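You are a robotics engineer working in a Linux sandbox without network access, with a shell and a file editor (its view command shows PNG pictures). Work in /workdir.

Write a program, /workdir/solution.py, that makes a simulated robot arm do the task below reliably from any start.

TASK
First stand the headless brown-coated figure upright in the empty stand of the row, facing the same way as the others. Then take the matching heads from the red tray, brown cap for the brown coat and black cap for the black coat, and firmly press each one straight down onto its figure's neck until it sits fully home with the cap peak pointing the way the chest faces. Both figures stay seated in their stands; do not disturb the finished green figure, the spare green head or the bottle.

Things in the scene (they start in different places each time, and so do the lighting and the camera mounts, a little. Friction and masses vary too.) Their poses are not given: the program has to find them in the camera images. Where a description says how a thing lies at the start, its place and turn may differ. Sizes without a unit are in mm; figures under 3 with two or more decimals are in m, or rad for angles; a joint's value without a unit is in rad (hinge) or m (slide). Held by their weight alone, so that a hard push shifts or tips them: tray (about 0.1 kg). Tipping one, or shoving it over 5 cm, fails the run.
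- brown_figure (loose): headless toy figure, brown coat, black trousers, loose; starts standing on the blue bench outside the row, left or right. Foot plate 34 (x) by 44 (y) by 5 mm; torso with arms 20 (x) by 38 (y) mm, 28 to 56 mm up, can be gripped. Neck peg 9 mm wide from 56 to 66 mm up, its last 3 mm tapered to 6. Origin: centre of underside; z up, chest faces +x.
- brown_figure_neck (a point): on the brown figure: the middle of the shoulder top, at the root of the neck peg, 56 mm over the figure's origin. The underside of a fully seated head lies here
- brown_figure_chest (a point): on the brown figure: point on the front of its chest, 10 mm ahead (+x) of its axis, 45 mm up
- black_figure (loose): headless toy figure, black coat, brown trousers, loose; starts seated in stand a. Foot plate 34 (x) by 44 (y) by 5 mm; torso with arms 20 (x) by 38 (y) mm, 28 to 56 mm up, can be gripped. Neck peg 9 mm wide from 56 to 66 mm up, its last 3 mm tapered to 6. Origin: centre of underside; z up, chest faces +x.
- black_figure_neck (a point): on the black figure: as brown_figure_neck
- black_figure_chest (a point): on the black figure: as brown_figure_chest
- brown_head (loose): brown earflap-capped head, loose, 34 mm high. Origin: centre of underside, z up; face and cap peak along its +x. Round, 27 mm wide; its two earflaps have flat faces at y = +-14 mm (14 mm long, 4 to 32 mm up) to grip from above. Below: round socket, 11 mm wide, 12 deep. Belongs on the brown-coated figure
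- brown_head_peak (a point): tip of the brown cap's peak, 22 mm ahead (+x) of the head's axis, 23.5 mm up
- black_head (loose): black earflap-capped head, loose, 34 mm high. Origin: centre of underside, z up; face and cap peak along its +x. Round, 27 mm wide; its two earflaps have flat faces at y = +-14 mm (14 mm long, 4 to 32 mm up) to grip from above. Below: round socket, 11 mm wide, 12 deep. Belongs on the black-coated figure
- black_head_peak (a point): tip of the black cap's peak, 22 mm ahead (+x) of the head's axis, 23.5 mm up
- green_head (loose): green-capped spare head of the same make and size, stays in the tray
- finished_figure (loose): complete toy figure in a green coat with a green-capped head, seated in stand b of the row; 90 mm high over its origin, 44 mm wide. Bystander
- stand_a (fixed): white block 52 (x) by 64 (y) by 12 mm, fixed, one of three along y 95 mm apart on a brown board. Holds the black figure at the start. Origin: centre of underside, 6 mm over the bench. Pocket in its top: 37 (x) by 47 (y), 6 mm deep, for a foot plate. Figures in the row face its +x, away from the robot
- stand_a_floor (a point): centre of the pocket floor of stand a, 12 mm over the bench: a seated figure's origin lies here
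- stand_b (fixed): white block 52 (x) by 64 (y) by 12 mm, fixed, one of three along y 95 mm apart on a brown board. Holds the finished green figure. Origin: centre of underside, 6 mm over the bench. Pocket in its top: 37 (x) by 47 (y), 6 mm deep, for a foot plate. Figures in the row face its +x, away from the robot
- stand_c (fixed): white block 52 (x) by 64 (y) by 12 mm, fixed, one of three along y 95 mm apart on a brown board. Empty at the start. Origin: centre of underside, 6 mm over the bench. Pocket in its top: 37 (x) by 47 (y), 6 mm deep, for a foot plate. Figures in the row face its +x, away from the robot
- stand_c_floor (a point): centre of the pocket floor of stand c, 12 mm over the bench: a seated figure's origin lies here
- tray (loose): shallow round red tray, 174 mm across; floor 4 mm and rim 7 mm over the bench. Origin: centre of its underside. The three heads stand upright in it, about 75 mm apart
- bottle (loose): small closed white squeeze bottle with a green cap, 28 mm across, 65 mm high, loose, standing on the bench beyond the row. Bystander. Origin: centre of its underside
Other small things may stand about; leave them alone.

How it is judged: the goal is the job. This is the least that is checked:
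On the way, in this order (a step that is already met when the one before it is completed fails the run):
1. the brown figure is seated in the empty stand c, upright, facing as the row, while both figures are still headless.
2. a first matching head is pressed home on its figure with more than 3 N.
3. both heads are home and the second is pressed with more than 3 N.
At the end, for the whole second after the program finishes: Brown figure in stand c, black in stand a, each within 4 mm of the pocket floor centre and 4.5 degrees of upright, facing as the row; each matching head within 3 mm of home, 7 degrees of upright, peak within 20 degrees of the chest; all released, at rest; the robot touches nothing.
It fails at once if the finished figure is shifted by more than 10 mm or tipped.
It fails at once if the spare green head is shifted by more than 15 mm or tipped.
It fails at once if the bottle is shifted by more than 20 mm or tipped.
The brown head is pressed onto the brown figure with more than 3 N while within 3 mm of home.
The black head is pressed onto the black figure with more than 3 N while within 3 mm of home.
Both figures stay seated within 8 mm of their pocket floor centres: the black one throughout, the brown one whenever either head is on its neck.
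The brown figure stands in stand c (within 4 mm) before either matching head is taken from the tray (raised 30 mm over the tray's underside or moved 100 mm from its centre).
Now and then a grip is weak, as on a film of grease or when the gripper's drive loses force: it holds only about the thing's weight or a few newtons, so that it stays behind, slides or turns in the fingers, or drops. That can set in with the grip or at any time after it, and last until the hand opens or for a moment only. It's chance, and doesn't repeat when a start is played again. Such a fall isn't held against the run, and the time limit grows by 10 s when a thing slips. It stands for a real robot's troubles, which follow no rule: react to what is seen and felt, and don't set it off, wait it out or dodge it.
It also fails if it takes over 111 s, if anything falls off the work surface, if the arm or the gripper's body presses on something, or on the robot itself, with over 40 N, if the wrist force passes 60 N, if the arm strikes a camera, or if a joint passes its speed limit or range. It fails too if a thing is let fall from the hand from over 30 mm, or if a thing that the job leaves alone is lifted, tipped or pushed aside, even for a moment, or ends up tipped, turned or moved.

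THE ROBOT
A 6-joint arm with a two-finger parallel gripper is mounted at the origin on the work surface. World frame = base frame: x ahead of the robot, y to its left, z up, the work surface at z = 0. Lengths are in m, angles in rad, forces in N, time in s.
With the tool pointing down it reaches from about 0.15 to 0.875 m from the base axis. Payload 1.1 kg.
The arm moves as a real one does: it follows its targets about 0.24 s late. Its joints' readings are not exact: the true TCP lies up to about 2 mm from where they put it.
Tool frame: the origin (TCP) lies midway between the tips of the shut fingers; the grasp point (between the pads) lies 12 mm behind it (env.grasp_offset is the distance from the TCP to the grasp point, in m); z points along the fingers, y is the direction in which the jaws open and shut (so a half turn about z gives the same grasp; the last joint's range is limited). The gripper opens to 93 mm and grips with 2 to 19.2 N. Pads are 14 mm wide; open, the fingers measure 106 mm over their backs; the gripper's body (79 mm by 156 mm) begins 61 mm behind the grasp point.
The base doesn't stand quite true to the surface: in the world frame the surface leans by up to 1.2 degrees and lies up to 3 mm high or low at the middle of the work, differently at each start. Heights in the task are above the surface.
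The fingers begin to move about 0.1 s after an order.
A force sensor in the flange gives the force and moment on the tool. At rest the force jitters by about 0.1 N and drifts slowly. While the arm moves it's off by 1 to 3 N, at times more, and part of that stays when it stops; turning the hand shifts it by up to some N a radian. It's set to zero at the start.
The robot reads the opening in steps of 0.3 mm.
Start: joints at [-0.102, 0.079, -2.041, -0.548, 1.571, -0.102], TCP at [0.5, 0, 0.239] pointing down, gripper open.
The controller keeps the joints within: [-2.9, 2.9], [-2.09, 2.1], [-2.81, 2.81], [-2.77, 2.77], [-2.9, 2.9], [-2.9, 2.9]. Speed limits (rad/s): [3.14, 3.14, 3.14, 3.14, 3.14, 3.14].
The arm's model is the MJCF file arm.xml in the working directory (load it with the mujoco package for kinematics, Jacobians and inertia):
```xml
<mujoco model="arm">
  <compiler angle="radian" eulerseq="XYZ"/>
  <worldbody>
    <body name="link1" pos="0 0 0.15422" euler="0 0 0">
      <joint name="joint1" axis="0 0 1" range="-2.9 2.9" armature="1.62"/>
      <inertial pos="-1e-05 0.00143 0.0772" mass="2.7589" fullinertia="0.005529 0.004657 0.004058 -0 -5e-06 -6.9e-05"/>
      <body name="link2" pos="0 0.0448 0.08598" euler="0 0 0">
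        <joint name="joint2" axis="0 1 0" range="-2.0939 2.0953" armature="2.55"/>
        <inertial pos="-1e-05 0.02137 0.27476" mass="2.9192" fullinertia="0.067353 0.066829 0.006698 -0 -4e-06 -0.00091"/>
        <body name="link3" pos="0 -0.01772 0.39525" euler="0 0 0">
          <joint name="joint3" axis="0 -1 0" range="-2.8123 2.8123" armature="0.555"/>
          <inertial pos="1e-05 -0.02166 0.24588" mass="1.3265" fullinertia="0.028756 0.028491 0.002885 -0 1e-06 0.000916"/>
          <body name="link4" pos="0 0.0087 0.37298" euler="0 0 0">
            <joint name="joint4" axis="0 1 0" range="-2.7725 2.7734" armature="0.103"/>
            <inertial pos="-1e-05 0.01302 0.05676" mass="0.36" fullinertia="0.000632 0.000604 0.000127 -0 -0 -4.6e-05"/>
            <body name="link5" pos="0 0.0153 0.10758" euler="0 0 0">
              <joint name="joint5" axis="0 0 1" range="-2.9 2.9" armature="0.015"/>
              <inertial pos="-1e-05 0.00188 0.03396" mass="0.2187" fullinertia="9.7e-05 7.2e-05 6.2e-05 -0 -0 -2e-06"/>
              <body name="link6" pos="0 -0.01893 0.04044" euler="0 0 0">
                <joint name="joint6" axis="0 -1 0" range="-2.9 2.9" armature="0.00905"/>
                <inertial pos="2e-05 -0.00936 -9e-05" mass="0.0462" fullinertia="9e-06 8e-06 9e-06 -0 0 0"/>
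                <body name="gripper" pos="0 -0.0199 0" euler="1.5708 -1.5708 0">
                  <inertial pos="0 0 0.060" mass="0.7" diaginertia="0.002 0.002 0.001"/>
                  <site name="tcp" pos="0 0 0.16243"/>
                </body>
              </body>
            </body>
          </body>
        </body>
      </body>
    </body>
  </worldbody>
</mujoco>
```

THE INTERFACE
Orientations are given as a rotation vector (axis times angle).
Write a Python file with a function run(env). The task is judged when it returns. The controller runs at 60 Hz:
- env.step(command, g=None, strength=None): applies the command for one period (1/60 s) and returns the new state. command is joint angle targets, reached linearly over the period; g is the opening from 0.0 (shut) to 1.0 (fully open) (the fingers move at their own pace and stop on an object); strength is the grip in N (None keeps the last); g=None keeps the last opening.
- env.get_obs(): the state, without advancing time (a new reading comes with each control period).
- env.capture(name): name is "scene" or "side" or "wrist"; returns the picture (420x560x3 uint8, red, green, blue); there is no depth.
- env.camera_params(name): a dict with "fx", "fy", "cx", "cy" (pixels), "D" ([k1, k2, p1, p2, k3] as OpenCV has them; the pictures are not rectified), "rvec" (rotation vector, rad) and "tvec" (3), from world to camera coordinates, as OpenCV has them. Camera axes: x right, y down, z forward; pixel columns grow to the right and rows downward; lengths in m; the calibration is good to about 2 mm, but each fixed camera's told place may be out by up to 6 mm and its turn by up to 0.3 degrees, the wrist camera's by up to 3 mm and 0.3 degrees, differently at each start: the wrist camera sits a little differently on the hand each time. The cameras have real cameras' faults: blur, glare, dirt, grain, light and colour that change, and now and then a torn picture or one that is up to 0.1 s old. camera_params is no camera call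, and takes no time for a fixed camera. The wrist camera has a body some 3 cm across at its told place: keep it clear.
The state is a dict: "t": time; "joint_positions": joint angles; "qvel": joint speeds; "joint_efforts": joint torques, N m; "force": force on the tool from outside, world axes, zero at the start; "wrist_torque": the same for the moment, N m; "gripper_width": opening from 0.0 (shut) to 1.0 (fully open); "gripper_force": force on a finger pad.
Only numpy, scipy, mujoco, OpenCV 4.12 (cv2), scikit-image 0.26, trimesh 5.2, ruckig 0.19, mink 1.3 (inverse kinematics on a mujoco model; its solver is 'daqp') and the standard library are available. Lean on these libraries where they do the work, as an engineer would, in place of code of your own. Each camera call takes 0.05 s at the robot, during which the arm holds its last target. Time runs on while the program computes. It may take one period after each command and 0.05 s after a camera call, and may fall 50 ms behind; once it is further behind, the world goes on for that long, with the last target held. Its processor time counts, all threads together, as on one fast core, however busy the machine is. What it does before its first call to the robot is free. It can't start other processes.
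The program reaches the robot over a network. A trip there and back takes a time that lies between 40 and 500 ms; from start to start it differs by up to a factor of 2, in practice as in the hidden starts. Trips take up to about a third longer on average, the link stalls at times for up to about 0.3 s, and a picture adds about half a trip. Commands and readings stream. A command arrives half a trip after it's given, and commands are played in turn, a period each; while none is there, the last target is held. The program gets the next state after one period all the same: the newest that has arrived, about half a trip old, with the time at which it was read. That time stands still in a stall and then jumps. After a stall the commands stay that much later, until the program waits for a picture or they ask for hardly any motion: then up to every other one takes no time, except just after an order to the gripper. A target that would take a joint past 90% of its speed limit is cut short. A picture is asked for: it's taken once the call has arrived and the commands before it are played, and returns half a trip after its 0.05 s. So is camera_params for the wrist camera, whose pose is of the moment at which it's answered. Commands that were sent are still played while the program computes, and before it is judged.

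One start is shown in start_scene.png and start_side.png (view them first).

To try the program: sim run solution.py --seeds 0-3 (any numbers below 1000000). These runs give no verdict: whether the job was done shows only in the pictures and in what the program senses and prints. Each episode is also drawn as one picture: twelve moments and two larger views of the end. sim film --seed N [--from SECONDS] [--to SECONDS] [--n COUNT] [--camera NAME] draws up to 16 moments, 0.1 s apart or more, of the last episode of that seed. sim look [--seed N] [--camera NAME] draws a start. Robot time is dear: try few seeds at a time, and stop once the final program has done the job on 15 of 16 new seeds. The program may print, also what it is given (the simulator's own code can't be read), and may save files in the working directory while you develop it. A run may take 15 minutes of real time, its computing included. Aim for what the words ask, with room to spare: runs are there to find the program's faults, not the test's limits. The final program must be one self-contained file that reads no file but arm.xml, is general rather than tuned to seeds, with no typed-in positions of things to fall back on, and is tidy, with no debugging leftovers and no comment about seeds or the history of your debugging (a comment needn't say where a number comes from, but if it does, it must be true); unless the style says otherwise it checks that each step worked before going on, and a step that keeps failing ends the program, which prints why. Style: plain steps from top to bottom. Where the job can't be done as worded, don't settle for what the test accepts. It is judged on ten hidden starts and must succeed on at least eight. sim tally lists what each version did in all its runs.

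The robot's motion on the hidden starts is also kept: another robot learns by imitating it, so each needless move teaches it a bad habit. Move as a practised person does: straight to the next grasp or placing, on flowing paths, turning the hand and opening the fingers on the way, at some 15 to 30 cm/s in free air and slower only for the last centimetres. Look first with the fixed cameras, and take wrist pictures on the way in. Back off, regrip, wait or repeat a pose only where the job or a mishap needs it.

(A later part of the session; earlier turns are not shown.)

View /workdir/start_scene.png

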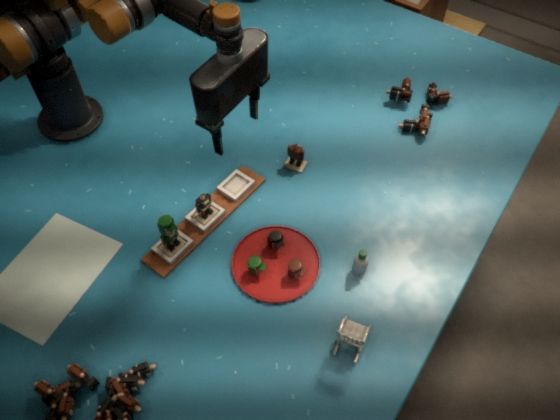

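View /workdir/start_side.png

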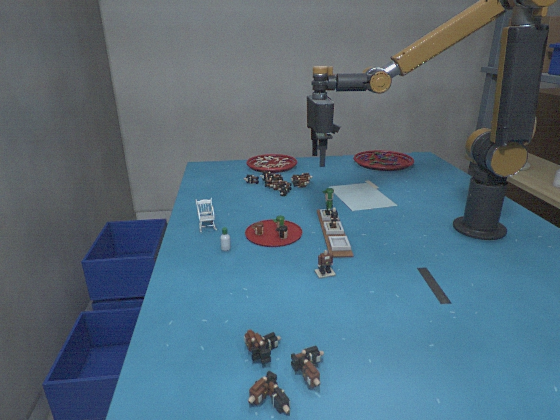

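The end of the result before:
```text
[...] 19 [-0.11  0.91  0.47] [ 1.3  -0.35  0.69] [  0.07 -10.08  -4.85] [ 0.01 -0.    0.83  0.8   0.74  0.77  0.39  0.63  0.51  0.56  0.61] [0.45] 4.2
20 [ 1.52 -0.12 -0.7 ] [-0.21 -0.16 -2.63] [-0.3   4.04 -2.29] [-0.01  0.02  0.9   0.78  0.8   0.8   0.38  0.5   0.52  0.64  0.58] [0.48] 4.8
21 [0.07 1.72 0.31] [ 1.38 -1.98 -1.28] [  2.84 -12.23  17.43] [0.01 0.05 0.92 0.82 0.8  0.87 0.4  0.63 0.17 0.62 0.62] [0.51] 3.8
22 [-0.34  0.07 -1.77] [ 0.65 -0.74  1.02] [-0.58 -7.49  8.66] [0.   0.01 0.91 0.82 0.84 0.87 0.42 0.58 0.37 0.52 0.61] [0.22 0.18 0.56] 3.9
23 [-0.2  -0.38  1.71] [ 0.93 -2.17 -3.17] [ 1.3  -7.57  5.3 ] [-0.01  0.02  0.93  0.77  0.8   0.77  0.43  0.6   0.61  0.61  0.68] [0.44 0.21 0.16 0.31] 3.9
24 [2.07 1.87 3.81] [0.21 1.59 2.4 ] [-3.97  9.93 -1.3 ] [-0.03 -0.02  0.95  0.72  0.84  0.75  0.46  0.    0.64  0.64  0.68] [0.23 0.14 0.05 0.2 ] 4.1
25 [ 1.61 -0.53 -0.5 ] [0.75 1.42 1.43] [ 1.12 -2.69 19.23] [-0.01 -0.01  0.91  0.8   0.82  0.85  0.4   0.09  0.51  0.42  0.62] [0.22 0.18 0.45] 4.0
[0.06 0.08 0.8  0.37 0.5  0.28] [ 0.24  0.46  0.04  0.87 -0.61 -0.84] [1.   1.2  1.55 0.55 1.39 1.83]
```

View /workdir/s0.png

View /workdir/s2.png

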